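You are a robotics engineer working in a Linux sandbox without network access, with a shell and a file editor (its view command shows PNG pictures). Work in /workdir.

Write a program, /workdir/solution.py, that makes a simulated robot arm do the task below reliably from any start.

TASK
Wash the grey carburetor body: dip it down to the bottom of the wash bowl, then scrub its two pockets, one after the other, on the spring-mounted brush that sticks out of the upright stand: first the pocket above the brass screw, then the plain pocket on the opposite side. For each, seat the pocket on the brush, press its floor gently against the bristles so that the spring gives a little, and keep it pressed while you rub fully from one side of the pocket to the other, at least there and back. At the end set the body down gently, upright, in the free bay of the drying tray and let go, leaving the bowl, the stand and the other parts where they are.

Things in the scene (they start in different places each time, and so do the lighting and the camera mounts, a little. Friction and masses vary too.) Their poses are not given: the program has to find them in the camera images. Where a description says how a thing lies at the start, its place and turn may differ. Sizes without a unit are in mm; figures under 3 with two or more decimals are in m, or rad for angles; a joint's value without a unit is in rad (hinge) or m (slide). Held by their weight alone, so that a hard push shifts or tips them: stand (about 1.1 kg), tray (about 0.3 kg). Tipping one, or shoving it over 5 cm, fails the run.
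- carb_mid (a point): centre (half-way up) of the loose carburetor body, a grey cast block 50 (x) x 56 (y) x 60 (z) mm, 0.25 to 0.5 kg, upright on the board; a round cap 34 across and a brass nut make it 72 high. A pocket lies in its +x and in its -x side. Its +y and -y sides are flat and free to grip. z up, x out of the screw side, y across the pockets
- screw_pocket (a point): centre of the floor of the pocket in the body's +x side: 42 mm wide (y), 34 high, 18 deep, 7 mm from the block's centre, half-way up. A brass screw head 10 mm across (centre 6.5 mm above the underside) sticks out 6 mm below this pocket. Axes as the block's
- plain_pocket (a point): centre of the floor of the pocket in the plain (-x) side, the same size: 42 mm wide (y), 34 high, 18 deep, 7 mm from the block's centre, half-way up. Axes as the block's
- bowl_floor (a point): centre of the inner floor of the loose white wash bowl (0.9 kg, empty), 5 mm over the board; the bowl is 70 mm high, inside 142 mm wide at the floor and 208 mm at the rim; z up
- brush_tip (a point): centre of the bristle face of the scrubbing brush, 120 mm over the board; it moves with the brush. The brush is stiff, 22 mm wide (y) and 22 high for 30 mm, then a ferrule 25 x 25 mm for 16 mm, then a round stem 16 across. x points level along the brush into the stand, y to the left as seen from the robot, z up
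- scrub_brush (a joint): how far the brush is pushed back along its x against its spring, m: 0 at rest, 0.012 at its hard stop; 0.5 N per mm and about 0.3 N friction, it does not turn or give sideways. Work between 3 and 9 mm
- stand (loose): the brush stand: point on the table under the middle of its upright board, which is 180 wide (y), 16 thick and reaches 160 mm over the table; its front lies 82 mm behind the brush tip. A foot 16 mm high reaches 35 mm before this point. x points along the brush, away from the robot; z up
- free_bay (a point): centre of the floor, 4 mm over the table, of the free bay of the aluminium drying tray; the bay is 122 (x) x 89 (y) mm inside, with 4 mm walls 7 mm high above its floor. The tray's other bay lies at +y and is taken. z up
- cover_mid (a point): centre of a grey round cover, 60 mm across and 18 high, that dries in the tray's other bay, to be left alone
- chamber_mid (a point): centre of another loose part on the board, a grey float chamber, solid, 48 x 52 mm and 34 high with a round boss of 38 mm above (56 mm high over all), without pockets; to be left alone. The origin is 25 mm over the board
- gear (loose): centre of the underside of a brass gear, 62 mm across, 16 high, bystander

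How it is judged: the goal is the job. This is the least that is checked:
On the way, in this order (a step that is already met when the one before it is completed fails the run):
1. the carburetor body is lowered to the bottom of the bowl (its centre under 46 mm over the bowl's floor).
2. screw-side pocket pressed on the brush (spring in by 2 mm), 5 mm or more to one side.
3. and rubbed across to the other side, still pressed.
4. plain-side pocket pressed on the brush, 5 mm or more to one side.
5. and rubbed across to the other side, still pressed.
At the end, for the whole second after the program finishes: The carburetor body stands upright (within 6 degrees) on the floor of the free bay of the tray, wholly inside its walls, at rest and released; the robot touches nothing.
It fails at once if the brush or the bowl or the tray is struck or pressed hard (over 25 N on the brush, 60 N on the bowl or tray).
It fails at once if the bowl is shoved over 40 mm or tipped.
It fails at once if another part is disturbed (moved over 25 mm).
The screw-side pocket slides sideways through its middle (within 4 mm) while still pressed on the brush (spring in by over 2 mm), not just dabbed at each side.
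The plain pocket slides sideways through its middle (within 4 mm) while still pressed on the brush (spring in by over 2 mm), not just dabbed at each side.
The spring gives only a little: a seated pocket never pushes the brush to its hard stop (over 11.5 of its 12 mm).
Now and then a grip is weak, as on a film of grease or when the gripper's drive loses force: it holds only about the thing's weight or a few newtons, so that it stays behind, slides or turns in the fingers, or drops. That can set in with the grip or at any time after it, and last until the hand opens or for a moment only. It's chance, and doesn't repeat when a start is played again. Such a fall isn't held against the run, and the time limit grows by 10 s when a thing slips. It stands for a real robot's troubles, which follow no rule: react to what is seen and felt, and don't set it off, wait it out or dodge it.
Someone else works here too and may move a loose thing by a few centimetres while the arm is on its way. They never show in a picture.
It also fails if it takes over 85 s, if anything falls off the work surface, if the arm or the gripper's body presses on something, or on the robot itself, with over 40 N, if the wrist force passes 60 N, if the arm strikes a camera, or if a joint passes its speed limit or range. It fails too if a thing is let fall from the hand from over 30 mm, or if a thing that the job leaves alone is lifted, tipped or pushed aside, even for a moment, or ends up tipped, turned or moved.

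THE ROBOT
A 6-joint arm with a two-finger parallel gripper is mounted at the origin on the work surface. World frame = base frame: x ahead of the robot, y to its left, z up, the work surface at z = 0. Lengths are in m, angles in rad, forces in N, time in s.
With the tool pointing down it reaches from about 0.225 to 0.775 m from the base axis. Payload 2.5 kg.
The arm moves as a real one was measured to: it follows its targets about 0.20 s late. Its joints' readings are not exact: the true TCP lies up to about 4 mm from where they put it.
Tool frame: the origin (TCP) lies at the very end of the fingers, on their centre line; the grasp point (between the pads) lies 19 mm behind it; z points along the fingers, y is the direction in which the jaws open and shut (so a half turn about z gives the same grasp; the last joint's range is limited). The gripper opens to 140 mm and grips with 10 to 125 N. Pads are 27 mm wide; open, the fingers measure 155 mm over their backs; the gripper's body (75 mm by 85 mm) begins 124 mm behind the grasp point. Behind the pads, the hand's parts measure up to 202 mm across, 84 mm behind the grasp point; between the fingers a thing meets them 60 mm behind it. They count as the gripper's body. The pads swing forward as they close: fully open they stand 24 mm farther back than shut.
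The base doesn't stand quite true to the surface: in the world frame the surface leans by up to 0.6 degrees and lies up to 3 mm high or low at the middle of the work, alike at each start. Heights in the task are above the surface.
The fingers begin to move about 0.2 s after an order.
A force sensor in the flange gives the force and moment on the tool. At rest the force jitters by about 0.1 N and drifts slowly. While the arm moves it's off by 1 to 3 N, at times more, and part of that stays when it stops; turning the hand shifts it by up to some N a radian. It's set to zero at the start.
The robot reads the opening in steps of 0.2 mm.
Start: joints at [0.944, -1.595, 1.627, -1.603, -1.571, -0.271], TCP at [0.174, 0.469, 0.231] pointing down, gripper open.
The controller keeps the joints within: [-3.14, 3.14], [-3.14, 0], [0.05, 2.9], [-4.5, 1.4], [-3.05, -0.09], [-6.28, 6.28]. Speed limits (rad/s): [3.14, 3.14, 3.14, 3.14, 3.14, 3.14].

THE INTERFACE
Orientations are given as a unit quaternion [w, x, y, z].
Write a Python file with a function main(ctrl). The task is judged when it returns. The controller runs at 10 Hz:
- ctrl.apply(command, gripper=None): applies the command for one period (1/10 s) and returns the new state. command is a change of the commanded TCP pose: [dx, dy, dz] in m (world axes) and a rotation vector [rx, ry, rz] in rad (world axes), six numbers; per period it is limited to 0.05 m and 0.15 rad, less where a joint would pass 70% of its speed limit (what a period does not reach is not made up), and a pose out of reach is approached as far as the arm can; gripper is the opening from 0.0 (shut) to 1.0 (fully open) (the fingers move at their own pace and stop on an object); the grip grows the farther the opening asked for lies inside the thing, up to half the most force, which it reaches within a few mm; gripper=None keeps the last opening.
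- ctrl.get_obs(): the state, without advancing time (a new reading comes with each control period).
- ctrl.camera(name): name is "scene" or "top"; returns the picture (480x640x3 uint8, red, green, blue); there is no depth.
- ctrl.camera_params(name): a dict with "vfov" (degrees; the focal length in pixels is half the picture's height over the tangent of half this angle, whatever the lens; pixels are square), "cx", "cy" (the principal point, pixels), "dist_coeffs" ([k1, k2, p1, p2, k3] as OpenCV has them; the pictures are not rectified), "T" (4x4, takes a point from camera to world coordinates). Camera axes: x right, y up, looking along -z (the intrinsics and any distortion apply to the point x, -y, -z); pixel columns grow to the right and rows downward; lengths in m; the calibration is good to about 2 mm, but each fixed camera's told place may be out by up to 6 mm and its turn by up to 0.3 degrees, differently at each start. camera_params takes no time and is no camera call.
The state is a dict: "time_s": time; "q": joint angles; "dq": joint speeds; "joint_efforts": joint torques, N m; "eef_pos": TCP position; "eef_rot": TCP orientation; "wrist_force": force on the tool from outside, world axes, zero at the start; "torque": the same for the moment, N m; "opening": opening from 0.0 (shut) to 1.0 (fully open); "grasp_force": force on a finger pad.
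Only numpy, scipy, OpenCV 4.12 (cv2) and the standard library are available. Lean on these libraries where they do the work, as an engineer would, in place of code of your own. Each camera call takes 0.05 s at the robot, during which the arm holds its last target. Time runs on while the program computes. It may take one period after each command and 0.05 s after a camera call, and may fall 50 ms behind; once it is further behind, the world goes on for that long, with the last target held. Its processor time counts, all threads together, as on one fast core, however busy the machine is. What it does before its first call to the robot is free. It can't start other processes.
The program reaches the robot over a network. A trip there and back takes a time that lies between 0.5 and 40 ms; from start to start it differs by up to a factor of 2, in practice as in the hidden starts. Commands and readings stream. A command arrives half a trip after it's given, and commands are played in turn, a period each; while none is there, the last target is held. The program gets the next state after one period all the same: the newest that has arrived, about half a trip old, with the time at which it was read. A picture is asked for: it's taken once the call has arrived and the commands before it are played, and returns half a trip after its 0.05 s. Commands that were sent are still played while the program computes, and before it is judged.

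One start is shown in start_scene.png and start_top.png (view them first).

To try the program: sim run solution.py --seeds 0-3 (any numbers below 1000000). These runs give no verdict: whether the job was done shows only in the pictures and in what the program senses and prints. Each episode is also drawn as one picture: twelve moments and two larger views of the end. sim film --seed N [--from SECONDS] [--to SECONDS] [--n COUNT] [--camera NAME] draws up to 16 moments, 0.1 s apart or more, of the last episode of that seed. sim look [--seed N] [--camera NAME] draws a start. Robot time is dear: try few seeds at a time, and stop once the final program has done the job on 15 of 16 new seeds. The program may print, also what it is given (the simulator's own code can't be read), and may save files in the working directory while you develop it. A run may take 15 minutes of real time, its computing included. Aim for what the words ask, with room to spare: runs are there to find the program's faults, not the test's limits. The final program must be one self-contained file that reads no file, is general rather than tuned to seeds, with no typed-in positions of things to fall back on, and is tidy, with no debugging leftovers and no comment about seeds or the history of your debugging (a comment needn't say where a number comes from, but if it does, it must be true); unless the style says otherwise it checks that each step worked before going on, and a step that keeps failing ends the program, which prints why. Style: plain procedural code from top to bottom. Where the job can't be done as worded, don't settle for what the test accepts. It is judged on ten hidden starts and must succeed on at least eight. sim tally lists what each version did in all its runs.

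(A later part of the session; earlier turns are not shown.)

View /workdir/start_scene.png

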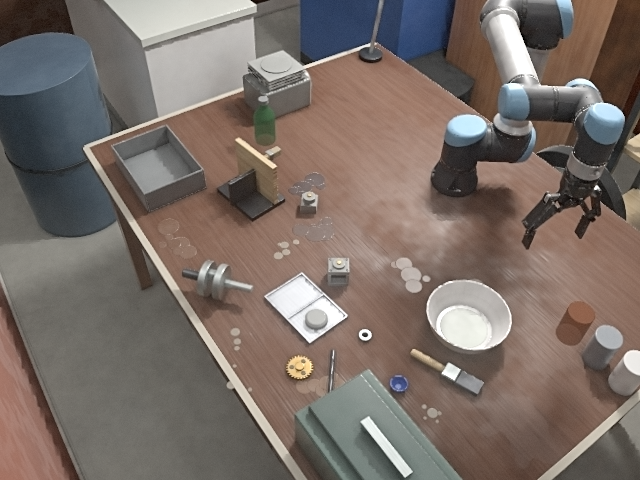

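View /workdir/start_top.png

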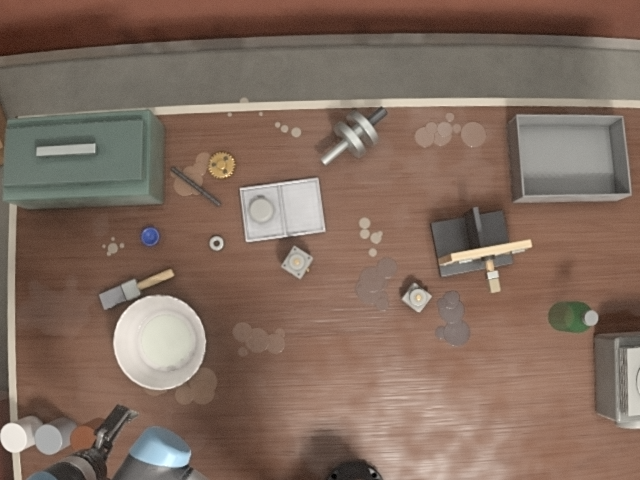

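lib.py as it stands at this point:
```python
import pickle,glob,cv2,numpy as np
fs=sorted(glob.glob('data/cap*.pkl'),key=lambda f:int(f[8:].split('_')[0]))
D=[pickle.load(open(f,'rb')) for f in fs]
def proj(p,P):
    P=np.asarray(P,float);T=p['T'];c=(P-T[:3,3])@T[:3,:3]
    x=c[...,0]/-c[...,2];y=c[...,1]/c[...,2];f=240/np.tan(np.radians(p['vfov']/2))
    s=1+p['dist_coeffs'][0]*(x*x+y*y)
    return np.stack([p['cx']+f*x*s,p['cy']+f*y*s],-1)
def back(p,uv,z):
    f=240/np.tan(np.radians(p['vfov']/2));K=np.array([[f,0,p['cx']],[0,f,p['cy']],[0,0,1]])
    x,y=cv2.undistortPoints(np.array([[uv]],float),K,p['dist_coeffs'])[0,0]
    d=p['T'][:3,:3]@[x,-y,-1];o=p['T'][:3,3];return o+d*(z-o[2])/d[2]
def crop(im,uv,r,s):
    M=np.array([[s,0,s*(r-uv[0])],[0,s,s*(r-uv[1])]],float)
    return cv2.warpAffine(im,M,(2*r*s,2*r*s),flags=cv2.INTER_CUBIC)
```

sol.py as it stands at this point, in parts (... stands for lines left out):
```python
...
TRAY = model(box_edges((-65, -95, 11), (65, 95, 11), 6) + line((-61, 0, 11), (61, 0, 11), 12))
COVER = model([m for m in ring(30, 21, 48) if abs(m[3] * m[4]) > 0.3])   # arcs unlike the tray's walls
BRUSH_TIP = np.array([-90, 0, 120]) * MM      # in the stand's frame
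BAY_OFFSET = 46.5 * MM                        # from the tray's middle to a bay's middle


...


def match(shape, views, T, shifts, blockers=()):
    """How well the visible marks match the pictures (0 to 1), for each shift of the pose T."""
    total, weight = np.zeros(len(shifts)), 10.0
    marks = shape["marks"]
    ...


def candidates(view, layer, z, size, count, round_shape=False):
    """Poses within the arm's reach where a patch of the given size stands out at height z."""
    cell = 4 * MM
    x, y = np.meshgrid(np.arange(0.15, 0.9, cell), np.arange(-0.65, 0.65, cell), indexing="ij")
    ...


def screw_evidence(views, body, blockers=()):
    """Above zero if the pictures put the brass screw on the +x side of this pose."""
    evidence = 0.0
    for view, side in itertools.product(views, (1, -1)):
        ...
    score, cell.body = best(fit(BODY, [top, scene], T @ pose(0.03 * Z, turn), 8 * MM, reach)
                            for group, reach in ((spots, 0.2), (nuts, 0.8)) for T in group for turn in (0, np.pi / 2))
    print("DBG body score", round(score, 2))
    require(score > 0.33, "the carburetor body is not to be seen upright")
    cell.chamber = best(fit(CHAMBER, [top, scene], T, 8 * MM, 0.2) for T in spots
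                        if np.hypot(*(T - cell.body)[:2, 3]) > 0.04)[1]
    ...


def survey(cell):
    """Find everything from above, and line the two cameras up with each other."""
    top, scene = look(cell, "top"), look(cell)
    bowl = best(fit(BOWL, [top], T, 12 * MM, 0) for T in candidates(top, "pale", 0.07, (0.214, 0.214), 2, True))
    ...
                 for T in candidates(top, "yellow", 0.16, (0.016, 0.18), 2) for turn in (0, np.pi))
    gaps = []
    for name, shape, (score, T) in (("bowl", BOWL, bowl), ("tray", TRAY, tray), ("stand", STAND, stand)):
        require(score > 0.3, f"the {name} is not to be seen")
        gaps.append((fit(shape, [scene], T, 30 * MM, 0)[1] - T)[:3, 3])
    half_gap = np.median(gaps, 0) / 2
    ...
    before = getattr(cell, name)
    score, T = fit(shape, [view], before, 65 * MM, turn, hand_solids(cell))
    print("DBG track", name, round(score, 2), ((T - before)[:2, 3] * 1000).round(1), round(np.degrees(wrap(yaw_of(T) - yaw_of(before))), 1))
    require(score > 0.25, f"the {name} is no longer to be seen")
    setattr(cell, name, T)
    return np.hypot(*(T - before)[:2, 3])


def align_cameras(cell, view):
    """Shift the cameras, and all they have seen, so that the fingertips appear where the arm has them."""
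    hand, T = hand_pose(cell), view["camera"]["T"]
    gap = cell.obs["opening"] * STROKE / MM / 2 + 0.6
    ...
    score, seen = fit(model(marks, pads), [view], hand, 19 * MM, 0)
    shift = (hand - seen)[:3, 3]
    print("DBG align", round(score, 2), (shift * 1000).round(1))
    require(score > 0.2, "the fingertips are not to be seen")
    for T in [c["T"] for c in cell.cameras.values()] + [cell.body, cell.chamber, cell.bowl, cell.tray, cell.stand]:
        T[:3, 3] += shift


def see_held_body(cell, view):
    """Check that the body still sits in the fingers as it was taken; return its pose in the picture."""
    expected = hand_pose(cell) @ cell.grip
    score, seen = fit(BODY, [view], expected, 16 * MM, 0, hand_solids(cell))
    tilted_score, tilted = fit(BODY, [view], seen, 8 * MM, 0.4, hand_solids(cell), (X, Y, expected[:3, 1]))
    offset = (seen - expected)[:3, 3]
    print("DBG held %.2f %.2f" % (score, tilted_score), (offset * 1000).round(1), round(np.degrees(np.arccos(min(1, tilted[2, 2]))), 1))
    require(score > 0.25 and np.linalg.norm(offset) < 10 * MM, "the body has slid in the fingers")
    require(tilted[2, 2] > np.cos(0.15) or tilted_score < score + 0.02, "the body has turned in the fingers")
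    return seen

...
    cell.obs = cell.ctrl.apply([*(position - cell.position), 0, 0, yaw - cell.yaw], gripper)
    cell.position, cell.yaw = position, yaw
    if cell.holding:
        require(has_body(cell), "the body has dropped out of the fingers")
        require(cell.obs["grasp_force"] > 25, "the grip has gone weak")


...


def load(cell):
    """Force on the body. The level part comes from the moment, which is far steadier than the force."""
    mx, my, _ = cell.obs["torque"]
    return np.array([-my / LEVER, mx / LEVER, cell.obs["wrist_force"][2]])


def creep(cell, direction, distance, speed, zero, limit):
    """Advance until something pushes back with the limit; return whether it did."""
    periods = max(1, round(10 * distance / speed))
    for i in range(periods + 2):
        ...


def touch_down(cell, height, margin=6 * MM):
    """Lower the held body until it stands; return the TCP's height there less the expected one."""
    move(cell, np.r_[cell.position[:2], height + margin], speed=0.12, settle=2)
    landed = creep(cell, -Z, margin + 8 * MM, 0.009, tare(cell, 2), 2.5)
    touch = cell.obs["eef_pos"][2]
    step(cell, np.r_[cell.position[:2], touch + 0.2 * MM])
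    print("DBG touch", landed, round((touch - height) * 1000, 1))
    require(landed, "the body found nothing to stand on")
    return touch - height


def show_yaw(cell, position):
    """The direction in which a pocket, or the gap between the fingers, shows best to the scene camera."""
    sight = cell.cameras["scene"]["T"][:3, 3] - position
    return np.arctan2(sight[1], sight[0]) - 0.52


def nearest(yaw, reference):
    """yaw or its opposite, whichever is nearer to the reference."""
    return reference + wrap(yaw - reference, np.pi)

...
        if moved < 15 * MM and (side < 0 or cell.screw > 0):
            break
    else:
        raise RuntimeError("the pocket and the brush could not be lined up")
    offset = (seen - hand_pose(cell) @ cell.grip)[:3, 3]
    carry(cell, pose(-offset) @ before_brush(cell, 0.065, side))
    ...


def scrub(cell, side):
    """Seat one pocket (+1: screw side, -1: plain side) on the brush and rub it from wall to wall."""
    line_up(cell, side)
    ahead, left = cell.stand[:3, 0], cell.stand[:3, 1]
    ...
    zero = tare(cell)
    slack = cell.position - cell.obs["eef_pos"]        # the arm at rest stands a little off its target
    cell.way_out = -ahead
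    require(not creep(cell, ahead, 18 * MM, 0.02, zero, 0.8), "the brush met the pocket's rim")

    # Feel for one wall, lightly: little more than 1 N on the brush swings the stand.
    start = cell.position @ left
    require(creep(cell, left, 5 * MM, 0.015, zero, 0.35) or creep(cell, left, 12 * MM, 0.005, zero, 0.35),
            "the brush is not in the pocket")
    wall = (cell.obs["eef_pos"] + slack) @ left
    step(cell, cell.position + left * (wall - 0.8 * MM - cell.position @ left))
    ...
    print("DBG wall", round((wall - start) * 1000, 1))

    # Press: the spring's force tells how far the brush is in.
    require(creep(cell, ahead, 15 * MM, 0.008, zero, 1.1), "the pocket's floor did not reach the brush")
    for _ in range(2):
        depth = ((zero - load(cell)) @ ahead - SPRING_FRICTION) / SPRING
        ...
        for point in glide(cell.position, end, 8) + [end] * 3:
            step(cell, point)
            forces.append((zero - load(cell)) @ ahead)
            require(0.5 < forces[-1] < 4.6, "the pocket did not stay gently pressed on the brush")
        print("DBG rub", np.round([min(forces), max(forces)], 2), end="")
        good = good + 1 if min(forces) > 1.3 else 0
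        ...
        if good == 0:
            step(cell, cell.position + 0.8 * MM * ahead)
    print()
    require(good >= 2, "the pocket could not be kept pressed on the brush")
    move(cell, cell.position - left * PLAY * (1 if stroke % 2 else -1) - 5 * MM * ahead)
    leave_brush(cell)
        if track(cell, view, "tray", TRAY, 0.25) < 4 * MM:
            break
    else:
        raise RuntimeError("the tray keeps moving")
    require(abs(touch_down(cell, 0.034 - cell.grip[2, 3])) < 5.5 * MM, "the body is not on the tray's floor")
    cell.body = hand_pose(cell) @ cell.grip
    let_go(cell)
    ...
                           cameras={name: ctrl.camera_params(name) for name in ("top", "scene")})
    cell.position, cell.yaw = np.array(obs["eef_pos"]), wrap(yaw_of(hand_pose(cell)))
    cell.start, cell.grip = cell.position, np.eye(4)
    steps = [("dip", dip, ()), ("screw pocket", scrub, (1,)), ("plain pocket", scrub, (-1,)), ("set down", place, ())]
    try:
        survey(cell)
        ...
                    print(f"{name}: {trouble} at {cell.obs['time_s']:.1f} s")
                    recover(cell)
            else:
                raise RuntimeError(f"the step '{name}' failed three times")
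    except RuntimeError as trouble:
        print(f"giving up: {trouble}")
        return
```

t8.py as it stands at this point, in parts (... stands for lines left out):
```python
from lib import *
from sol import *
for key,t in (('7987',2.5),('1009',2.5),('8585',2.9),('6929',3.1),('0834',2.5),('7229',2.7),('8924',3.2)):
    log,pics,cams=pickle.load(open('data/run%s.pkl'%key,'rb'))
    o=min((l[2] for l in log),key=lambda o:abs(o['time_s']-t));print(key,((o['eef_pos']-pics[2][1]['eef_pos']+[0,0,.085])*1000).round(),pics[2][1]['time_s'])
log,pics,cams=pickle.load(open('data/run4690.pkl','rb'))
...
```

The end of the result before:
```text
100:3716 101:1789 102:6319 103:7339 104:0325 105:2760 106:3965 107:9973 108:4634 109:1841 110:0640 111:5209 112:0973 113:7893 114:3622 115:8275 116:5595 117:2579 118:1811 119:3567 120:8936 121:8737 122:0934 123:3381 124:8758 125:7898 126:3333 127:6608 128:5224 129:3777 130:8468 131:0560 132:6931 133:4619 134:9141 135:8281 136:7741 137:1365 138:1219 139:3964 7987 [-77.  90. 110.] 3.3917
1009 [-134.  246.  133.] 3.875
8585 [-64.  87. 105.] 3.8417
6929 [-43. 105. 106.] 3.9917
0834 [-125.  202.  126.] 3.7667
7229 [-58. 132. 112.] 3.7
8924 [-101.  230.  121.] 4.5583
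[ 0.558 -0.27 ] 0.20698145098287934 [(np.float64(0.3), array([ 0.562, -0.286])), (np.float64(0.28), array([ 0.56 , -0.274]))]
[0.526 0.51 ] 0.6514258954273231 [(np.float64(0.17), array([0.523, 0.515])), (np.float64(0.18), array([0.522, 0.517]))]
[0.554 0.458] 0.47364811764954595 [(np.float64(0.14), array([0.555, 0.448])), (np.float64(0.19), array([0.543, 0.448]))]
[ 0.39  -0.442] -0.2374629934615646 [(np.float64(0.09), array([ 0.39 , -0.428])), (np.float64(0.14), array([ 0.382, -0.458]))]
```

```bash
cd /workdir; cat > solution.py <<'E'
"""Wash the carburetor body: dip it, scrub both pockets on the brush, stand it in the tray.

Things are found by fitting their outlines to the camera pictures, and the cameras are lined
up with the arm by looking at the fingertips. Contacts are felt with the wrist sensor.
Poses are 4x4 matrices. The hand's frame lies at the TCP: y along the jaws, z back up the fingers.
"""
import itertools
from types import SimpleNamespace

import cv2
import numpy as np
from scipy.ndimage import maximum_filter
from scipy.spatial.transform import Rotation

cv2.setNumThreads(1)
X, Y, Z = np.eye(3)
MM = 0.001

STROKE = 140 * MM                    # the gripper's full opening
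PAD_SWING = 24 * MM                  # fully open, the pads stand this much farther back
GRASP_POINT = 19 * MM                # behind the TCP
JAW_ROOM = 20 * MM                   # the jaws open this much wider than the body
SAG = 1 * MM                         # the body settles this far in the fingers when lifted
CARRY = 0.105                        # TCP height at which the held body clears the bowl and the parts
LEVER = 0.295                        # from the wrist sensor to the middle of the held body
SPRING, SPRING_FRICTION = 500.0, 0.3
PRESS = 4.7 * MM                     # how far the brush is pushed in; much more slides the stand
PLAY = 10 * MM                       # the brush's room to each side in a pocket
BRUSH_TIP = np.array([-90, 0, 120]) * MM      # in the stand's frame
BAY_OFFSET = 46.5 * MM               # from the tray's middle to a bay's middle


def require(condition, reason):
    if not condition:
        raise RuntimeError(reason)


# ---------------------------------------------------------------- geometry

def pose(position, yaw=0.0, tilt=0.0):
    """Turned by yaw about z, then by tilt about its own y."""
    c, s, ct, st = np.cos(yaw), np.sin(yaw), np.cos(tilt), np.sin(tilt)
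    T = np.eye(4)
    T[:3, :3] = [[c * ct, -s, c * st], [s * ct, c, s * st], [-st, 0, ct]]
    T[:3, 3] = position
    return T


def yaw_of(T):
    return np.arctan2(-T[0, 1], T[1, 1])


def tilt_of(T):
    return np.arctan2(-T[2, 0], T[2, 2])


def wrap(angle, period=2 * np.pi):
    return (angle + period / 2) % period - period / 2


def nearest(yaw, reference):
    """yaw or its opposite, whichever is nearer to the reference."""
    return reference + wrap(yaw - reference, np.pi)


def apart(A, B):
    return np.hypot(*(A - B)[:2, 3])


def to_world(T, points):
    return points @ T[:3, :3].T + T[:3, 3]


def to_local(T, points):
    return (points - T[:3, 3]) @ T[:3, :3]


def between(A, B, shares):
    """The poses at these shares of the straight way from A to B."""
    return [pose(A[:3, 3] + s * (B - A)[:3, 3], yaw_of(A) + s * wrap(yaw_of(B) - yaw_of(A)),
                 tilt_of(A) + s * (tilt_of(B) - tilt_of(A))) for s in shares]


# ---------------------------------------------------------------- shapes, given in mm
# A model is a table of marks (point, edge direction, picture layer, weight)
# and a list of solid boxes (low corner, high corner) that can hide marks.

EDGE_LAYERS = 8                      # one layer per edge direction
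EDGE, DARK, BRASS = -1, 8, 9


def line(a, b, spacing):
    a, b = np.array(a, float), np.array(b, float)
    length = np.linalg.norm(b - a)
    n = max(2, round(length / spacing))
    return [[*(a + (b - a) * (i + 0.5) / n) * MM, *(b - a) / length, EDGE, 1] for i in range(n)]


def box_edges(low, high, spacing):
    corners = sorted(set(itertools.product(*zip(low, high))))
    return [mark for a, b in itertools.combinations(corners, 2)
            if np.count_nonzero(np.subtract(a, b)) == 1 for mark in line(a, b, spacing)]


def ring(radius, z, n):
    return [[radius * MM * np.cos(a), radius * MM * np.sin(a), z * MM, -np.sin(a), np.cos(a), 0, EDGE, 1]
            for a in np.arange(n) * 2 * np.pi / n]


def dots(points, layer, weight):
    return [[*np.multiply(point, MM), 0, 0, 1, layer, weight] for point in points]


def model(marks, solids=()):
    return {"marks": np.array(marks), "solids": np.reshape(solids, (-1, 2, 3)) * MM}


def fill(*boxes):
    """Points, at most 10 mm apart, that fill the boxes."""
    return np.array([point for low, high in boxes for point in itertools.product(
        *(np.linspace(a, b, int((b - a) / 10) + 2) for a, b in zip(low, high)))]) * MM


def hand_boxes(opening):
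    """Pads, finger links, gripper body and wrist, in the hand's frame."""
    gap = opening / MM / 2
    finger = [((-14, gap, 2), (14, gap + 12, 68)), ((-19, gap - 8, 66), (19, gap + 31, 180))]
    other = [((low[0], -high[1], low[2]), (high[0], -low[1], high[2])) for low, high in finger]
    rest = [((-19, -gap, 79), (19, gap, 143)), ((-40, -43, 143), (40, 43, 290)), ((-60, -60, 290), (60, 60, 460))]
    return np.array(finger + other + rest) * MM


BLOCK = ((-25, -28, -30), (25, 28, 30))
CAP = ((-12, -12, 30), (12, 12, 39))
SCREW = np.array([29.5, 0, -23.5]) * MM
BODY = model(box_edges(*BLOCK, 6) + ring(17, 39, 16) + dots([(0, 0, 41)], BRASS, 8)
             + box_edges((25, -21, -17), (25, 21, 17), 6) + box_edges((-25, -21, -17), (-25, 21, 17), 6)
             + dots(itertools.product((-18.5, 18.5), (-21.5, 21.5), [30.5]), DARK, 4), [BLOCK, CAP])
CHAMBER_BOXES = [((-24, -26, 0), (24, 26, 34)), ((-14, -14, 34), (14, 14, 51))]
CHAMBER = model(box_edges(*CHAMBER_BOXES[0], 6) + ring(19, 51, 16) + dots([(0, 0, 55)], BRASS, 8), CHAMBER_BOXES)
BOARD = ((-8, -90, 16), (8, 90, 160))
BRISTLES = ((-90, -11, 109), (-60, 11, 131))
FERRULE = ((-60, -12.5, 107.5), (-44, 12.5, 132.5))
STAND = model(box_edges(*BOARD, 10) + box_edges(*BRISTLES, 4) + box_edges(*FERRULE, 6),
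              [BOARD, BRISTLES, FERRULE, ((-44, -7, 113), (-8, 7, 127))])
BOWL = model(ring(107, 70, 90))
TRAY = model(box_edges((-65, -95, 11), (65, 95, 11), 6) + line((-61, 0, 11), (61, 0, 11), 12))
COVER = model([m for m in ring(30, 21, 48) if abs(m[3] * m[4]) > 0.3])      # arcs unlike the tray's walls

# What the hand and the held body must keep away from, as points in each thing's frame.
OBSTACLES = {
    "stand": fill(BOARD, ((-90, -12.5, 107.5), (-8, 12.5, 132.5)), ((-35, -90, 15), (35, 90, 16))),
    "chamber": np.vstack([fill(CHAMBER_BOXES[0]), np.array(ring(19, 55, 16))[:, :3]]),
    "bowl": np.array(ring(109, 70, 90) + ring(103, 70, 90) + ring(86, 35, 60))[:, :3],
    "tray": np.vstack([TRAY["marks"][:, :3], fill(((-61, 4, 21), (61, 91, 22)))]),
}
BODY_POINTS = fill(BLOCK, CAP)
BODY_BOXES = np.array([((-31, -28, -30), (31, 28, 30)), ((-17, -17, 30), (17, 17, 42))]) * MM


# ---------------------------------------------------------------- vision

def project(camera, points):
    c = to_local(camera["T"], points)
    xy = np.stack([-c[..., 0], c[..., 1]], -1) / c[..., 2:]
    k1, k2, p1, p2, k3 = camera["dist_coeffs"]
    r2 = (xy ** 2).sum(-1, keepdims=True)
    xy = xy * (1 + r2 * (k1 + r2 * (k2 + r2 * k3)) + 2 * (xy @ [[p2], [p1]])) + r2 * [p2, p1]
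    return xy * 240 / np.tan(np.radians(camera["vfov"] / 2)) + [camera["cx"], camera["cy"]]


def look(cell, name="scene"):
    """Take a picture and split it into layers: edge strength by direction, dark dots, brass dots."""
    lab = cv2.cvtColor(cell.ctrl.camera(name), cv2.COLOR_RGB2Lab).astype(np.float32)
    light, a, b = cv2.split(cv2.GaussianBlur(lab, (0, 0), 0.6))
    xx = xy = yy = 0
    for channel, gain in ((light, 0.4), (a, 2.5), (b, 1.5)):
        gx = cv2.Scharr(channel, -1, 1, 0, scale=gain / 32)
        gy = cv2.Scharr(channel, -1, 0, 1, scale=gain / 32)
        xx, xy, yy = xx + gx * gx, xy + gx * gy, yy + gy * gy
    edges = [cv2.addWeighted(yy - xx, np.cos(angle), xy, -2 * np.sin(angle), 0)
             for angle in np.arange(EDGE_LAYERS) * 2 * np.pi / EDGE_LAYERS]
    layers = np.vstack([cv2.sqrt(np.maximum(edge, 0)) / 8 for edge in edges]
                       + [cv2.morphologyEx(light, cv2.MORPH_BLACKHAT, np.ones((5, 5))) / 30,
                          cv2.morphologyEx(b - a, cv2.MORPH_TOPHAT, np.ones((7, 7))) / 10])
    return {"camera": cell.cameras[name], "layers": layers / (1 + layers),
            "pale": 0.4 * light - 2.5 * a, "yellow": b - a, "brass": layers[480 * BRASS:]}


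def visible(points, camera, blockers):
    """Which points the camera sees past the blockers, each a pose with its boxes."""
    seen = np.ones(len(points), bool)
    for T, boxes in blockers:
        p = to_local(T, points)
        ray = to_local(T, camera["T"][:3, 3]) - p + 1e-9
        cuts = (boxes[:, :, None] + [[[0.3 * MM]], [[-0.3 * MM]]] - p) / ray
        enter, leave = cuts.min(1).max(-1), cuts.max(1).min(-1)
        seen &= ~((enter < leave) & (leave > 0)).any(0)
    return seen


def match(shape, views, T, shifts, blockers=()):
    """How well the visible marks match the pictures (0 to 1), for each shift of the pose T."""
    total, weight = np.zeros(len(shifts)), 10.0
    points = to_world(T, shape["marks"][:, :3])
    for view in views:
        camera = view["camera"]
        seen = visible(points, camera, [(T, shape["solids"]), *blockers])
        if not seen.any():
            continue
        p, marks = points[seen], shape["marks"][seen]
        uv = project(camera, p)
        along = project(camera, p + MM * marks[:, 3:6] @ T[:3, :3].T) - uv
        direction = np.round(np.arctan2(along[:, 1], along[:, 0]) / np.pi * EDGE_LAYERS) % EDGE_LAYERS
        is_edge = marks[:, 6] == EDGE
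        w = marks[:, 7] * np.where(is_edge, np.minimum(1, 4 * np.hypot(*along.T)), 1)
        moved = np.float32(project(camera, p.mean(0) + shifts) - project(camera, p.mean(0)))
        u = np.float32(uv[:, 0]) + moved[:, :1]
        v = np.float32(uv[:, 1] + 480 * np.where(is_edge, direction, marks[:, 6])) + moved[:, 1:]
        total += (cv2.remap(view["layers"], u, v, cv2.INTER_LINEAR) * np.float32(w)).sum(1)
        weight += w.sum()
    return total / weight


def best(fits):
    return max(fits, key=lambda found: found[0])


def fit(shape, views, T, reach, turn, blockers=(), axis=Z, steps=(2.7 * MM, 0.9 * MM, 0.3 * MM)):
    """The best (score, pose) near T, shifted level by up to reach and turned about axis by up to turn."""
    radius = np.linalg.norm(np.cross(shape["marks"][:, :3] @ T[:3, :3].T, axis), axis=1).max()
    for size in steps:
        n, m = int(np.ceil(reach / size)), round(turn * radius / size)
        shifts = np.mgrid[-n:n + 1, -n:n + 1, 0:1].reshape(3, -1).T * size
        shifts = shifts[np.linalg.norm(shifts, axis=1) < reach + size]
        found = []
        for angle in np.arange(-m, m + 1) * size / radius:
            U = T.copy()
            U[:3, :3] = Rotation.from_rotvec(angle * axis).as_matrix() @ T[:3, :3]
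            scores = match(shape, views, U, shifts, blockers)
            found.append((scores.max(), pose(shifts[scores.argmax()]) @ U))
        score, T = best(found)
        reach, turn = 1.4 * size, min(turn, size / radius)
    return score, T


def candidates(view, layer, z, size, count, is_round=False):
    """Poses within the arm's reach where a patch of the given size stands out at height z."""
    pitch = 4 * MM
    x, y = np.meshgrid(np.arange(0.15, 0.9, pitch), np.arange(-0.65, 0.65, pitch), indexing="ij")
    uv = np.float32(project(view["camera"], np.dstack([x, y, np.full_like(x, z)])))
    plan = cv2.remap(view[layer], uv, None, cv2.INTER_LINEAR, borderMode=cv2.BORDER_REPLICATE)
    n = int(np.hypot(*size) / 2 / pitch) + 4
    i, j = np.mgrid[-n:n + 1, -n:n + 1] * pitch
    yaws = [0.0] if is_round else np.arange(-np.pi / 2, np.pi / 2, min(0.3, 4 * pitch / max(size)))
    responses = []
    for yaw in yaws:
        c, s = np.cos(yaw), np.sin(yaw)
        outside = (np.hypot(i, j) - size[0] / 2 if is_round else
                   np.maximum(abs(c * i + s * j) - size[0] / 2, abs(c * j - s * i) - size[1] / 2))
        core, border = outside < 0, (outside >= 0) & (outside < 3 * pitch)
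        responses.append(cv2.filter2D(plan, -1, np.float32(core / core.sum() - border / border.sum())))
    strongest = np.max(responses, 0) * (abs(np.hypot(x, y) - 0.5) < 0.29)
    peaks = np.argwhere((strongest == maximum_filter(strongest, 11)) & (strongest > 0))
    peaks = sorted(map(tuple, peaks), key=lambda p: -strongest[p])[:count]
    return [pose((x[p], y[p], 0), yaws[np.argmax([r[p] for r in responses])]) for p in peaks]


def hand_pose(cell):
    T = pose(cell.obs["eef_pos"])
    T[:3, :3] = Rotation.from_quat(cell.obs["eef_rot"], scalar_first=True).as_matrix() * [1, -1, -1]
    return T


def in_the_way(cell):
    """The hand and the stand, as things that hide what lies behind them."""
    return [(hand_pose(cell), hand_boxes(cell.obs["opening"] * STROKE)), (cell.stand, STAND["solids"])]


def screw_evidence(cell, views, body):
    """Above zero if the pictures put the brass screw on the +x side of this pose."""
    evidence = 0.0
    for view, side in itertools.product(views, (1, -1)):
        point = to_world(body, SCREW * [[side, 1, 1]])
        if visible(point, view["camera"], [(body, BODY["solids"]), *in_the_way(cell)])[0]:
            patch = cv2.getRectSubPix(view["yellow"], (9, 9), project(view["camera"], point)[0])
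            evidence += side * (patch[3:6, 3:6].max() - np.median(patch) - 1.2)
    return evidence


def find_body(cell, views, may_lie=False):
    """Search the whole table for the body, and tell it from the float chamber, which looks much like it."""
    blockers, coarse = in_the_way(cell)[1:], [2.7 * MM]
    places = candidates(views[0], "pale", 0.06, (0.050, 0.056), 5)
    places += [T for T in candidates(views[0], "brass", 0.07, (0.012, 0.012), 4, True)
               if all(apart(T, U) > 0.012 for U in places)]
    rests = [pose(0.03 * Z)]
    if may_lie:
        on_pocket, on_flat = pose(0.026 * Z, 0, np.pi / 2), pose(0.028 * Z, 0, np.pi / 2) @ pose(0, np.pi / 2)
        rests += [pose(0, turn) @ T for T in (on_pocket, on_flat) for turn in (0, np.pi)]
        places = [T for T in places if apart(T, cell.chamber) > 0.04]
    rough = [fit(BODY, views, T @ rest, 14 * MM, np.pi / 2, blockers, steps=coarse) for T in places for rest in rests]
    rough.sort(key=lambda found: -found[0])
    score, cell.body = best(fit(BODY, views, T, 3 * MM, 0.1, blockers) for _, T in rough[:3])
    print("DBG body", np.round([score] + [r[0] for r in rough[:3]], 2), cell.body[:3, 3].round(3), round(np.degrees(yaw_of(cell.body))))
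    require(score > 0.3, "the carburetor body is not to be seen")
    cell.screw = screw_evidence(cell, views, cell.body)
    if not may_lie:
        score, cell.chamber = best(fit(CHAMBER, views, T, 10 * MM, np.pi / 4, blockers, steps=coarse)
                                   for T in places if apart(T, cell.body) > 0.045)
        print("DBG chamber", round(score, 2), "screw", round(cell.screw, 1))


def survey(cell):
    """Find everything from above, and line the two cameras up with each other."""
    views = top, scene = look(cell, "top"), look(cell)
    bowl = best(fit(BOWL, [top], T, 15 * MM, 0) for T in candidates(top, "pale", 0.07, (0.214, 0.214), 2, True))
    tray = best(fit(TRAY, [top], T, 15 * MM, 0.1) for T in candidates(top, "pale", 0.011, (0.13, 0.19), 2))
    stand = best(fit(STAND, [top], T @ pose(0, turn), 30 * MM, 0.12)
                 for T in candidates(top, "yellow", 0.16, (0.016, 0.18), 2) for turn in (0, np.pi))
    gaps = []
    for name, shape, (score, T) in (("bowl", BOWL, bowl), ("tray", TRAY, tray), ("stand", STAND, stand)):
        require(score > 0.25, f"the {name} is not to be seen")
        gaps.append((fit(shape, [scene], T, 35 * MM, 0)[1] - T)[:3, 3])
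    half_gap = np.median(gaps, 0) / 2
    cell.cameras["top"]["T"][:3, 3] += half_gap
    cell.cameras["scene"]["T"][:3, 3] -= half_gap
    cell.bowl, cell.tray, cell.stand = (pose(half_gap) @ T for _, T in (bowl, tray, stand))

    shifts = np.mgrid[-30:31:2, -12:13:2, 0:1].reshape(3, -1).T * MM @ cell.tray[:3, :3].T
    cover = [match(COVER, views, cell.tray @ pose(side * BAY_OFFSET * Y), shifts).max() for side in (1, -1)]
    if cover[1] > cover[0]:
        cell.tray = cell.tray @ pose(0, np.pi)
    print("DBG survey", np.round([bowl[0], tray[0], stand[0], *cover], 2), (half_gap * 2000).round(1)[:2])
    find_body(cell, views)


def align_cameras(cell, view):
    """Shift the cameras, and all they have seen, so that the fingertips appear where the arm has them."""
    gap = cell.obs["opening"] * STROKE / MM / 2 + 0.6
    tip = PAD_SWING / MM * cell.obs["opening"] ** 2.5
    pads = [((-13.5, y, tip), (13.5, y + 7.5, 60)) for y in (gap, -gap - 7.5)]
    marks = [m[:7] + [3 if m[5] == 0 else 1] for pad in pads for m in box_edges(*pad, 3) if m[2] < 0.035]
    hand = hand_pose(cell)
    score, seen = fit(model(marks, pads), [view], hand, 20 * MM, 0, in_the_way(cell)[1:])
    print("DBG align", round(score, 2), ((hand - seen)[:2, 3] * 1000).round(1))
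    require(score > 0.2, "the fingertips are not to be seen")
    for T in [c["T"] for c in cell.cameras.values()] + [cell.body, cell.chamber, cell.bowl, cell.tray, cell.stand]:
        T[:3, 3] += (hand - seen)[:3, 3]
    cell.aligned = True


def track(cell, view, name, shape, turn):
    """Find the bowl, stand or tray again, as someone may have moved it; return how far it went."""
    before = getattr(cell, name)
    score, T = fit(shape, [view], before, 65 * MM, turn, in_the_way(cell)[:1])
    print("DBG track", name, round(score, 2), ((T - before)[:2, 3] * 1000).round(1), round(np.degrees(wrap(yaw_of(T) - yaw_of(before))), 1))
    require(score > 0.25, f"the {name} is no longer to be seen")
    setattr(cell, name, T)
    return apart(T, before)


def spot_body(cell, views, turn):
    """The best (score, pose) of the loose body near its last place, by both cameras or by either."""
    blockers = in_the_way(cell)
    fits = [fit(BODY, [view], cell.body, 50 * MM, turn, blockers) for view in views]
    fits.append(fit(BODY, views, best(fits)[1], 3 * MM, 0.1, blockers))
    print("DBG spot", [(round(s, 2), ((T - cell.body)[:2, 3] * 1000).round().tolist()) for s, T in fits])
    return best(fits)


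def see_held_body(cell, view):
    """Check that the body still sits in the fingers as it was taken; return its pose in the picture."""
    expected, blockers = hand_pose(cell) @ cell.grip, in_the_way(cell)
    score, seen = fit(BODY, [view], expected, 18 * MM, 0, blockers)
    tilted_score, tilted = fit(BODY, [view], seen, 8 * MM, 0.4, blockers, expected[:3, 1])
    print("DBG held %.2f %.2f" % (score, tilted_score), ((seen - expected)[:2, 3] * 1000).round(1), round(np.degrees(tilt_of(tilted)), 1))
    require(score > 0.22 and apart(seen, expected) < 10 * MM, "the body has slid in the fingers")
    require(abs(tilt_of(tilted)) < 0.15 or tilted_score < score + 0.02, "the body has turned in the fingers")
    return seen


def show_yaw(cell, position):
    """The direction in which a pocket, or the gap between the fingers, shows best to the scene camera."""
    sight = cell.cameras["scene"]["T"][:2, 3] - position[:2]
    return np.arctan2(sight[1], sight[0]) - 0.52


# ---------------------------------------------------------------- motion

def step(cell, target=None, opening=None):
    """One control period towards a hand pose; notices a lost or weak grip."""
    target = cell.target if target is None else target
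    turn = Rotation.from_matrix(target[:3, :3] @ cell.target[:3, :3].T).as_rotvec()
    cell.obs = cell.ctrl.apply([*(target - cell.target)[:3, 3], *turn], None if opening is None else opening / STROKE)
    cell.target = target
    if cell.holding:
        require(has_body(cell), "the body has dropped out of the fingers")
        require(cell.obs["grasp_force"] > 40, "the grip has gone weak")


def has_body(cell):
    return cell.width is not None and abs(cell.obs["opening"] * STROKE + MM - cell.width) < 3 * MM


def wait(cell, periods):
    for _ in range(periods):
        step(cell)


def shifted(cell, vector):
    return pose(vector) @ cell.target


def at_height(cell, z):
    return shifted(cell, (z - cell.target[2, 3]) * Z)


def ease(periods):
    return (1 - np.cos(np.pi * np.arange(1, periods + 1) / periods)) / 2


def move(cell, goal, speed=0.26, settle=0):
    start = cell.target
    turn, lean = wrap(yaw_of(goal) - yaw_of(start)), tilt_of(goal) - tilt_of(start)
    swing = np.arctan2(goal[1, 3], goal[0, 3]) - np.arctan2(start[1, 3], start[0, 3])
    if abs(cell.obs["q"][5] + swing - turn) > 5.3:      # the other way round keeps the last joint in range
        turn -= 2 * np.pi * np.sign(turn)
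    distance = np.linalg.norm((goal - start)[:3, 3])
    seconds = max(distance / speed, np.sqrt(distance / 0.2), np.hypot(turn, lean) / 0.92,
                  (abs(turn) + abs(swing)) / 1.2, abs(lean) / 0.55, 0.1)
    for s in ease(int(np.ceil(10 * seconds))):
        step(cell, pose(start[:3, 3] + s * (goal - start)[:3, 3], yaw_of(start) + s * turn, tilt_of(start) + s * lean))
    wait(cell, settle)


def load(cell):
    """Force on the body. The level part comes from the moment, which is far steadier than the force."""
    mx, my, _ = cell.obs["torque"]
    return np.array([-my / LEVER, mx / LEVER, cell.obs["wrist_force"][2]])


def tare(cell, periods):
    readings = []
    for _ in range(periods):
        step(cell)
        readings.append(load(cell))
    return np.mean(readings, 0)


def creep(cell, direction, distance, speed, zero, limit):
    """Advance until something pushes back with the limit; return whether it did."""
    periods = max(1, round(10 * distance / speed))
    for i in range(periods + 2):
        step(cell, shifted(cell, direction * distance / periods * (i < periods)))
        if (zero - load(cell)) @ direction > limit:
            return True
    return False


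def touch_down(cell, height):
    """Lower the held body until it stands; return the TCP's height there less the expected one."""
    move(cell, at_height(cell, height + 6 * MM), speed=0.12, settle=2)
    require(creep(cell, -Z, 16 * MM, 0.009, tare(cell, 2), 2.5), "the body found nothing to stand on")
    touch = cell.obs["eef_pos"][2]
    step(cell, at_height(cell, touch + 0.2 * MM))
    print("DBG touch", round((touch - height) * 1000, 1))
    return touch - height


def backed_off(hand):
    """The hand drawn back along its fingers until they are over the body."""
    return hand @ pose((0.072 + 0.015 * abs(hand[2, 0])) / hand[2, 2] * Z)


def let_go(cell):
    cell.holding, cell.body = False, hand_pose(cell) @ cell.grip
    for opening in (cell.width + 6 * MM, None, None, cell.width + JAW_ROOM, None, None):
        step(cell, opening=opening)
    cell.width = None
    move(cell, backed_off(cell.target), speed=0.12)


# ---------------------------------------------------------------- planning a grip

def obstacles(cell):
    return np.vstack([to_world(getattr(cell, name), points) for name, points in OBSTACLES.items()])


def clearance(points, boxes, poses):
    """The least distance from the points to the boxes, over all these poses of the boxes."""
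    least = 1.0
    for T in poses:
        p = to_local(T, points)
        p = p[np.all((p > boxes.min((0, 1)) - 0.03) & (p < boxes.max((0, 1)) + 0.03), axis=1)]
        outside = np.maximum(np.maximum(boxes[:, :1] - p, p - boxes[:, 1:]), 0)
        least = np.linalg.norm(outside, axis=-1).min(initial=least)
    return least


def way(*poses):
    """Poses about 12 mm apart along a chain of straight moves."""
    return [T for A, B in zip(poses, poses[1:])
            for T in between(A, B, np.linspace(0, 1, 4 + int(np.linalg.norm((B - A)[:3, 3]) / 0.012)))]


def lookout(cell, body):
    """A place over the body, or as near as the stand allows, where the hand can turn freely."""
    x, y, _ = to_local(cell.stand, body[:3, 3])
    x = min(x, -0.18) if abs(y) < 0.1 else min(x, -0.1) if abs(y) < 0.18 else x
    return to_world(cell.stand, np.array([x, y, 0.115]))


def hand_on(body, yaw, tilt=0.0, rise=3 * MM):
    """The hand's pose that puts the grasp point this far up the body from its middle."""
    point = body[:3, 3] + rise * body[:3, 2]
    point[2] = max(point[2], 0.033)
    return pose(point, yaw, tilt) @ pose(-GRASP_POINT * Z)


def room_for_plain_grip(cell, points, body):
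    """The clearance when the upright body is taken from straight above and lifted away."""
    hand = hand_on(body, yaw_of(body))
    route = way(hand, pose(np.r_[hand[:2, 3], CARRY], yaw_of(hand)), pose(lookout(cell, body), yaw_of(hand)))
    grip = np.linalg.inv(hand) @ body
    return min(clearance(points, hand_boxes(56 * MM + JAW_ROOM), route),
               clearance(points, BODY_BOXES, [T @ grip for T in route if T[2, 3] > 0.04]))


def open_places(cell, near):
    """Places on the board, nearest first, where the body can be stood and taken from above at any yaw."""
    grid = np.mgrid[0.2:0.7:0.02, -0.5:0.5:0.02, 0.03:0.031].reshape(3, -1).T
    free = (abs(np.hypot(grid[:, 0], grid[:, 1]) - 0.46) < 0.14) & (to_local(cell.stand, grid)[:, 0] < -0.185)
    for T, room in ((cell.chamber, 0.11), (cell.bowl, 0.19), (cell.tray, 0.18)):
        free &= np.linalg.norm((grid - T[:3, 3])[:, :2], axis=1) > room
    return sorted(grid[free], key=lambda p: np.linalg.norm(p - near))


def within_reach(hand):
    return abs(tilt_of(hand)) < 0.8 and np.hypot(*to_world(hand, 0.39 * Z)[:2]) > 0.28


def plan_shuffle(cell, points):
    """For a body that is hemmed in or lying: a slanted or crosswise grip, and a way to stand it in the open."""
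    body, options = cell.body, []
    with_body = np.vstack([points, to_world(body, BODY_POINTS)])
    for (axis, width), tilt, rise in itertools.product(((1, 56 * MM), (0, 50 * MM)),
                                                       np.radians([0, -15, 15, -30, 30, -45, 45]), (3 * MM, 15 * MM)):
        if abs(body[2, axis]) > 0.5 or (axis == 0 and rise < 10 * MM):      # across the pockets only the top rim holds
            continue
        yaw = nearest(np.arctan2(body[1, axis], body[0, axis]) - np.pi / 2, yaw_of(cell.target))
        hand = hand_on(body, yaw, tilt, rise)
        if within_reach(hand):
            boxes, entry = hand_boxes(width + JAW_ROOM), backed_off(hand)
            room = min(clearance(with_body, boxes, way(cell.target, entry)[:-1]) + 3 * MM,
                       clearance(points, boxes, way(entry, hand)))
            lean_away = apart(hand @ pose(0.39 * Z), cell.start) - apart(hand, cell.start)
            merit = min(room, 18 * MM) - 5 * MM * abs(tilt) - 2 * MM * (axis == 0) - 0.01 * lean_away
            options.append((merit, room, hand, width))

    lying = body[2, 2] < 0.7
    righting = Rotation.align_vectors([Z], [body[:3, 2]])[0].as_matrix()
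    for _, room, hand, width in sorted(options, key=lambda option: -option[0]):
        if room < 5 * MM:
            continue
        grip, boxes = np.linalg.inv(hand) @ body, hand_boxes(width + JAW_ROOM)
        places = open_places(cell, body[:3, 3])[:40:2]
        for place, turn, lift in itertools.product(places, (0, 1.5, -1.5) if lying else (0,), (0.025, 0.085)):
            goal = pose(place, turn)
            goal[:3, :3] = goal[:3, :3] @ righting @ body[:3, :3]
            goal = goal @ np.linalg.inv(grip)
            if not within_reach(goal):
                continue
            lifted = pose(lift * Z) @ hand
            route = [lifted, pose(place - body[:3, 3]) @ lifted, pose(lift * Z) @ goal]
            poses = way(hand, *route)[2:]
            if min(clearance(points, boxes, poses + way(goal, backed_off(goal))),
                   clearance(points, BODY_BOXES, [T @ grip for T in poses])) > 4 * MM:
                print("DBG shuffle", width, round(np.degrees(tilt_of(hand))), round(room * 1000), place.round(3), turn, lift)
                return hand, width, route, goal[2, 3]
    raise RuntimeError("there is no room to take hold of the body")


# ---------------------------------------------------------------- the job

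def grasp(cell, hand, width):
    """Take the body with this hand pose; return False if it turns out to have been moved."""
    step(cell, opening=width + JAW_ROOM)
    move(cell, backed_off(hand), speed=0.15, settle=2)
    score, seen = spot_body(cell, [look(cell)], 0.3)     # a finger may hide it, so only a clear sighting counts
    if score > 0.33 and apart(seen, cell.body) > 6 * MM:
        cell.body = seen
        return False
    inwards, zero = -hand[:3, 2], tare(cell, 1)
    move(cell, shifted(cell, 20 * MM * inwards))
    if (creep(cell, inwards, 16 * MM, 0.025, zero, 6)
            or creep(cell, inwards, (hand - cell.target)[:3, 3] @ inwards, 0.06, zero, 6)):
        step(cell, shifted(cell, -15 * MM * inwards))
        move(cell, backed_off(hand), speed=0.12)
        raise RuntimeError("the fingers met something on their way to the body")
    for opening in (width + 4 * MM, None, width - 6 * MM, 0.0, None, None, None):
        step(cell, opening=opening)
    cell.width = width
    require(has_body(cell), "the fingers did not close on the body's sides")
    # The jaws have centred and squared the body, so only its turn and height are kept.
    grip = np.linalg.inv(hand_pose(cell)) @ pose(-SAG * Z) @ cell.body
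    cell.grip = np.linalg.inv(hand) @ cell.body
    cell.grip[2, 3] = grip[2, 3]
    cell.holding = True
    return True


def pick(cell):
    """End up holding the upright body from straight above by its flat sides, clear of the stand."""
    for _ in range(4):
        step(cell, opening=56 * MM + JAW_ROOM)
        place = lookout(cell, cell.body)
        move(cell, pose(place, nearest(show_yaw(cell, place), yaw_of(cell.target))), settle=4)
        views = [look(cell), look(cell, "top")]
        if not cell.aligned:
            align_cameras(cell, views[0])
        track(cell, views[0], "stand", STAND, 0.15)
        score, cell.body = spot_body(cell, views, 0.6)
        require(score > 0.25, "the body is no longer where it was")
        points = obstacles(cell)
        print("DBG room", round(1000 * room_for_plain_grip(cell, points, cell.body)))
        if cell.body[2, 2] > 0.9 and room_for_plain_grip(cell, points, cell.body) > 7 * MM:
            yaw = nearest(yaw_of(cell.body), yaw_of(cell.target))
            place = lookout(cell, cell.body)
            move(cell, pose(place, yaw))
            if grasp(cell, hand_on(cell.body, yaw), 56 * MM):
                move(cell, at_height(cell, CARRY), speed=0.12)
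                move(cell, pose(np.r_[place[:2], CARRY], yaw))
                return
        else:
            hand, width, route, height = plan_shuffle(cell, points)
            if grasp(cell, hand, width):
                for target in route:
                    move(cell, target, speed=0.15)
                touch_down(cell, height)
                let_go(cell)
                cell.body = pose(np.r_[cell.body[:2, 3], 0.03], yaw_of(cell.body))
    raise RuntimeError("the body could not be taken from above")


def dip(cell):
    hover = np.r_[cell.bowl[:2, 3], CARRY]
    move(cell, pose(hover, nearest(show_yaw(cell, hover), yaw_of(cell.target))), settle=3)
    view = look(cell)
    see_held_body(cell, view)
    track(cell, view, "bowl", BOWL, 0)
    move(cell, pose(np.r_[cell.bowl[:2, 3], CARRY], yaw_of(cell.target)))
    require(abs(touch_down(cell, 0.035 - cell.grip[2, 3])) < 5.5 * MM, "the body did not reach the bowl's floor")
    wait(cell, 2)
    move(cell, at_height(cell, CARRY), speed=0.12)


def before_brush(cell, distance, side, yaw):
    """The hand's pose that holds the body's middle this far before the brush tip, one pocket turned to yaw."""
    body = pose(to_world(cell.stand, BRUSH_TIP - distance * X), yaw + np.pi * (side < 0))
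    return body @ np.linalg.inv(cell.grip)


def line_up(cell, side):
    """Show a pocket and the brush to the camera, then bring the pocket's rim 6 mm before the brush."""
    for _ in range(4):
        if cell.screw < 0:
            cell.grip, cell.screw = cell.grip @ pose(0, np.pi), -cell.screw
        move(cell, before_brush(cell, 0.10, side, show_yaw(cell, cell.stand[:3, 3])), settle=4)
        view = look(cell)
        seen = see_held_body(cell, view)
        cell.screw += screw_evidence(cell, [view], seen)
        print("DBG screw", round(cell.screw, 1))
        if track(cell, view, "stand", STAND, 0.25) < 15 * MM and cell.screw > 0:
            break
    else:
        raise RuntimeError("the pocket and the brush could not be lined up")
    correction = pose((hand_pose(cell) @ cell.grip - seen)[:3, 3])
    move(cell, correction @ before_brush(cell, 0.070, side, yaw_of(cell.stand)))
    cell.at_brush = True
    move(cell, correction @ before_brush(cell, 0.031, side, yaw_of(cell.stand)), settle=2)


def leave_brush(cell):
    move(cell, shifted(cell, -0.08 * cell.stand[:3, 0]), speed=0.12)
    cell.at_brush = False


def scrub(cell, side):
    """Seat one pocket (+1: screw side, -1: plain side) on the brush and rub it from wall to wall."""
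    line_up(cell, side)
    ahead, left = cell.stand[:3, 0], cell.stand[:3, 1]
    zero = tare(cell, 3)
    slack = cell.target[:3, 3] - cell.obs["eef_pos"]     # the arm at rest stands a little off its target
    p0 = cell.obs["eef_pos"]  # DBG

    def lead():
        return cell.target[:3, 3] - cell.obs["eef_pos"] - slack

    def push():
        return (zero - load(cell)) @ ahead

    require(not creep(cell, ahead, 17 * MM, 0.02, zero, 0.9), "the brush met the pocket's rim")

    # Feel for one wall, lightly: little more than 1 N on the brush swings the stand.
    require(creep(cell, left, 5 * MM, 0.015, zero, 0.45) or creep(cell, left, 13 * MM, 0.005, zero, 0.45),
            "the brush is not in the pocket")
    print("DBG wall", round((cell.obs["eef_pos"] - p0) @ left * 1000, 1))
    step(cell, shifted(cell, -left * (lead() @ left + 0.7 * MM)))
    wait(cell, 1)

    # Press: the spring's force tells how far the brush is in.
    require(creep(cell, ahead, 16 * MM, 0.008, zero, 1.1), "the pocket's floor did not reach the brush")
    for _ in range(2):
        depth = (push() - SPRING_FRICTION) / SPRING
        step(cell, shifted(cell, ahead * (PRESS - depth - lead() @ ahead)))
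        wait(cell, 2)
    print("DBG floor", round(((cell.obs["eef_pos"] - p0) @ ahead - PRESS) * 1000 - 24, 1))

    # Rub there and back twice; a stroke on which the spring went slack starts the count again.
    good, across = 0, left * (2 * PLAY - 1.4 * MM)
    for _ in range(8):
        across, forces = -across, []
        for target in between(cell.target, shifted(cell, across), [*ease(8), 1, 1, 1]):
            step(cell, target)
            forces.append(push())
            require(0.5 < forces[-1] < 4.6, "the pocket did not stay gently pressed on the brush")
        print("DBG rub", np.round([min(forces), max(forces)], 1))
        good = good + 1 if min(forces) > 1.4 else 0
        if good == 4:
            break
        if good == 0:
            step(cell, shifted(cell, 0.8 * MM * ahead))
    require(good >= 2, "the pocket could not be kept pressed on the brush")
    move(cell, shifted(cell, -across / 2 - 6 * MM * ahead))
    leave_brush(cell)


def free_bay(cell):
    """The body's pose in the free bay, with the jaws along the bay, away from the stand and the cover."""
    return cell.tray @ pose([0, -BAY_OFFSET, 0.034], np.pi / 2)


def set_in_tray(cell):
    if to_local(cell.stand, cell.target[:3, 3])[0] < -0.1:       # go round the stand's board
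        beside = to_local(cell.stand, free_bay(cell)[:3, 3])[1]
        corner = to_world(cell.stand, np.array([-0.17, np.copysign(max(abs(beside), 0.18), beside), CARRY]))
        move(cell, pose(corner, nearest(show_yaw(cell, corner), yaw_of(cell.target))), settle=3)
        view = look(cell)
        see_held_body(cell, view)
        track(cell, view, "tray", TRAY, 0.25)
    for _ in range(3):
        bay = free_bay(cell)
        move(cell, pose(np.r_[bay[:2, 3], CARRY], nearest(yaw_of(bay), yaw_of(cell.target))), settle=1)
        if track(cell, look(cell), "tray", TRAY, 0.25) < 4 * MM:
            break
    else:
        raise RuntimeError("the tray keeps moving")
    require(touch_down(cell, bay[2, 3] - cell.grip[2, 3]) < 5.5 * MM, "the body is not on the tray's floor")
    let_go(cell)
    move(cell, at_height(cell, 0.14), settle=2)
    score, cell.body = spot_body(cell, [look(cell)], 0.2)
    error = to_local(bay, cell.body[:3, 3])
    print("DBG bay", (error * 1000).round(1))
    require(score > 0.22 and abs(error[0]) < 11 * MM and abs(error[1]) < 25 * MM,
            "the body is not seen standing inside the bay")


def recover(cell):
    """After a failed step: get clear; stand the body down if it is still held, or else look for it."""
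    cell.holding = False
    if cell.at_brush:
        leave_brush(cell)
    here = cell.target[:3, 3]
    over_floor = apart(cell.target, cell.bowl) < 0.03 or apart(cell.target, free_bay(cell)) < 0.01
    if has_body(cell) and here[2] > 0.07 and not over_floor and apart(cell.target, cell.body) > 0.01:
        place = (open_places(cell, here) + [cell.body[:3, 3]])[0]
        move(cell, shifted(cell, np.r_[place[:2], CARRY + 0.02] - here))
    if has_body(cell):                                   # it may hang lower in the fingers than it did
        lowest = 0.028 - (cell.target @ cell.grip - cell.target)[2, 3]
        move(cell, at_height(cell, min(cell.target[2, 3], lowest + 0.045)), speed=0.12, settle=2)
        if creep(cell, -Z, max(cell.target[2, 3] - lowest, MM), 0.016, tare(cell, 1), 3):
            step(cell, at_height(cell, cell.obs["eef_pos"][2]))
    stood = has_body(cell)
    if stood:
        let_go(cell)
    else:
        cell.width = None
        for _ in range(4):
            step(cell, opening=56 * MM + JAW_ROOM)
        if cell.target[2, 3] < 0.08:
            move(cell, backed_off(cell.target), speed=0.12)
    if stood and cell.body[2, 2] > 0.9:
        cell.body = pose(np.r_[cell.body[:2, 3], 0.03], yaw_of(cell.body))
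        return
    move(cell, pose(np.r_[lookout(cell, cell.target)[:2], 0.2], yaw_of(cell.target)), speed=0.15)
    move(cell, pose(cell.start[:3, 3], yaw_of(cell.target)), settle=1)
    find_body(cell, [look(cell, "top"), look(cell)], may_lie=True)


def main(ctrl):
    cell = SimpleNamespace(ctrl=ctrl, obs=ctrl.get_obs(), aligned=False, holding=False, at_brush=False, width=None,
                           cameras={name: ctrl.camera_params(name) for name in ("top", "scene")})
    cell.start = cell.target = hand_pose(cell)
    steps = [("dip", dip, ()), ("screw pocket", scrub, (1,)), ("plain pocket", scrub, (-1,)), ("tray", set_in_tray, ())]
    try:
        survey(cell)
        for name, action, arguments in steps:
            for _ in range(3):
                try:
                    if not cell.holding:
                        pick(cell)
                    action(cell, *arguments)
                    print(f"{cell.obs['time_s']:.1f} s, {name}: done")
                    break
                except RuntimeError as trouble:
                    print(f"{cell.obs['time_s']:.1f} s, {name}: {trouble}")
                    recover(cell)
            else:
                raise RuntimeError(f"the step '{name}' failed three times")
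    except RuntimeError as trouble:
        print(f"giving up: {trouble}")
E
mv solution.py sol.py
cat > t9.py <<'E'
from lib import *
from sol import *
import time,copy,sys,io,contextlib
ims=[];L=[]
for f in sorted(glob.glob('data/st*.pkl'))+['data/run%s.pkl'%k for k in '6242 7774 0180 7493 4690 8924'.split()]:
    log,pics,cams=pickle.load(open(f,'rb'));P={n:im for n,o,im in pics[:2]}
    c=SimpleNamespace(ctrl=SimpleNamespace(camera=lambda n:P[n]),cameras=cams,obs=pics[0][1]);c.start=hand_pose(c)
    t=time.process_time();b=io.StringIO()
    with contextlib.redirect_stdout(b):
      try:
        survey(c);t1=time.process_time()-t
        pl=lookout(c,c.body);c.target=pose(pl,show_yaw(c,pl));pts=obstacles(c);r=room_for_plain_grip(c,pts,c.body)
        print('rel',(to_local(c.stand,c.body[:3,3])*1000).round()[:2],'ch',round(apart(c.body,c.chamber)*1000),'room',round(r*1000))
        if r<=.007: plan_shuffle(c,pts)
        print('t %.1f %.1f'%(t1,time.process_time()-t-t1))
      except RuntimeError as e: print('FAIL',e)
    print(f[-8:-4],b.getvalue().replace('DBG ','').replace('\n',' '))
    im=P['top'].copy()
    for T,S,col in((c.body,BODY,(0,255,0)),(c.chamber,CHAMBER,(255,0,0)),(c.stand,STAND,(0,0,255)),(c.bowl,BOWL,(0,0,255)),(free_bay(c),BODY,(255,0,255))):
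        for q in project(cams['top'],to_world(T,S['marks'][::3,:3])): im[int(round(q[1])),int(round(q[0]))]=col
    im=im[150:380,200:540].copy();cv2.putText(im,f[-8:-4],(5,20),0,.6,(255,255,0),2);ims.append(im)
    L.append({k:getattr(c,k) for k in 'body chamber stand bowl tray start cameras'.split()})
pickle.dump(L,open('data/layouts.pkl','wb'))
while len(ims)%6: ims.append(ims[0]*0)
cv2.imwrite('z.png',np.vstack([np.hstack(ims[i:i+6]) for i in range(0,len(ims),6)])[:,:,::-1])
E
python3 t9.py | sed 's/  */ /g'
```

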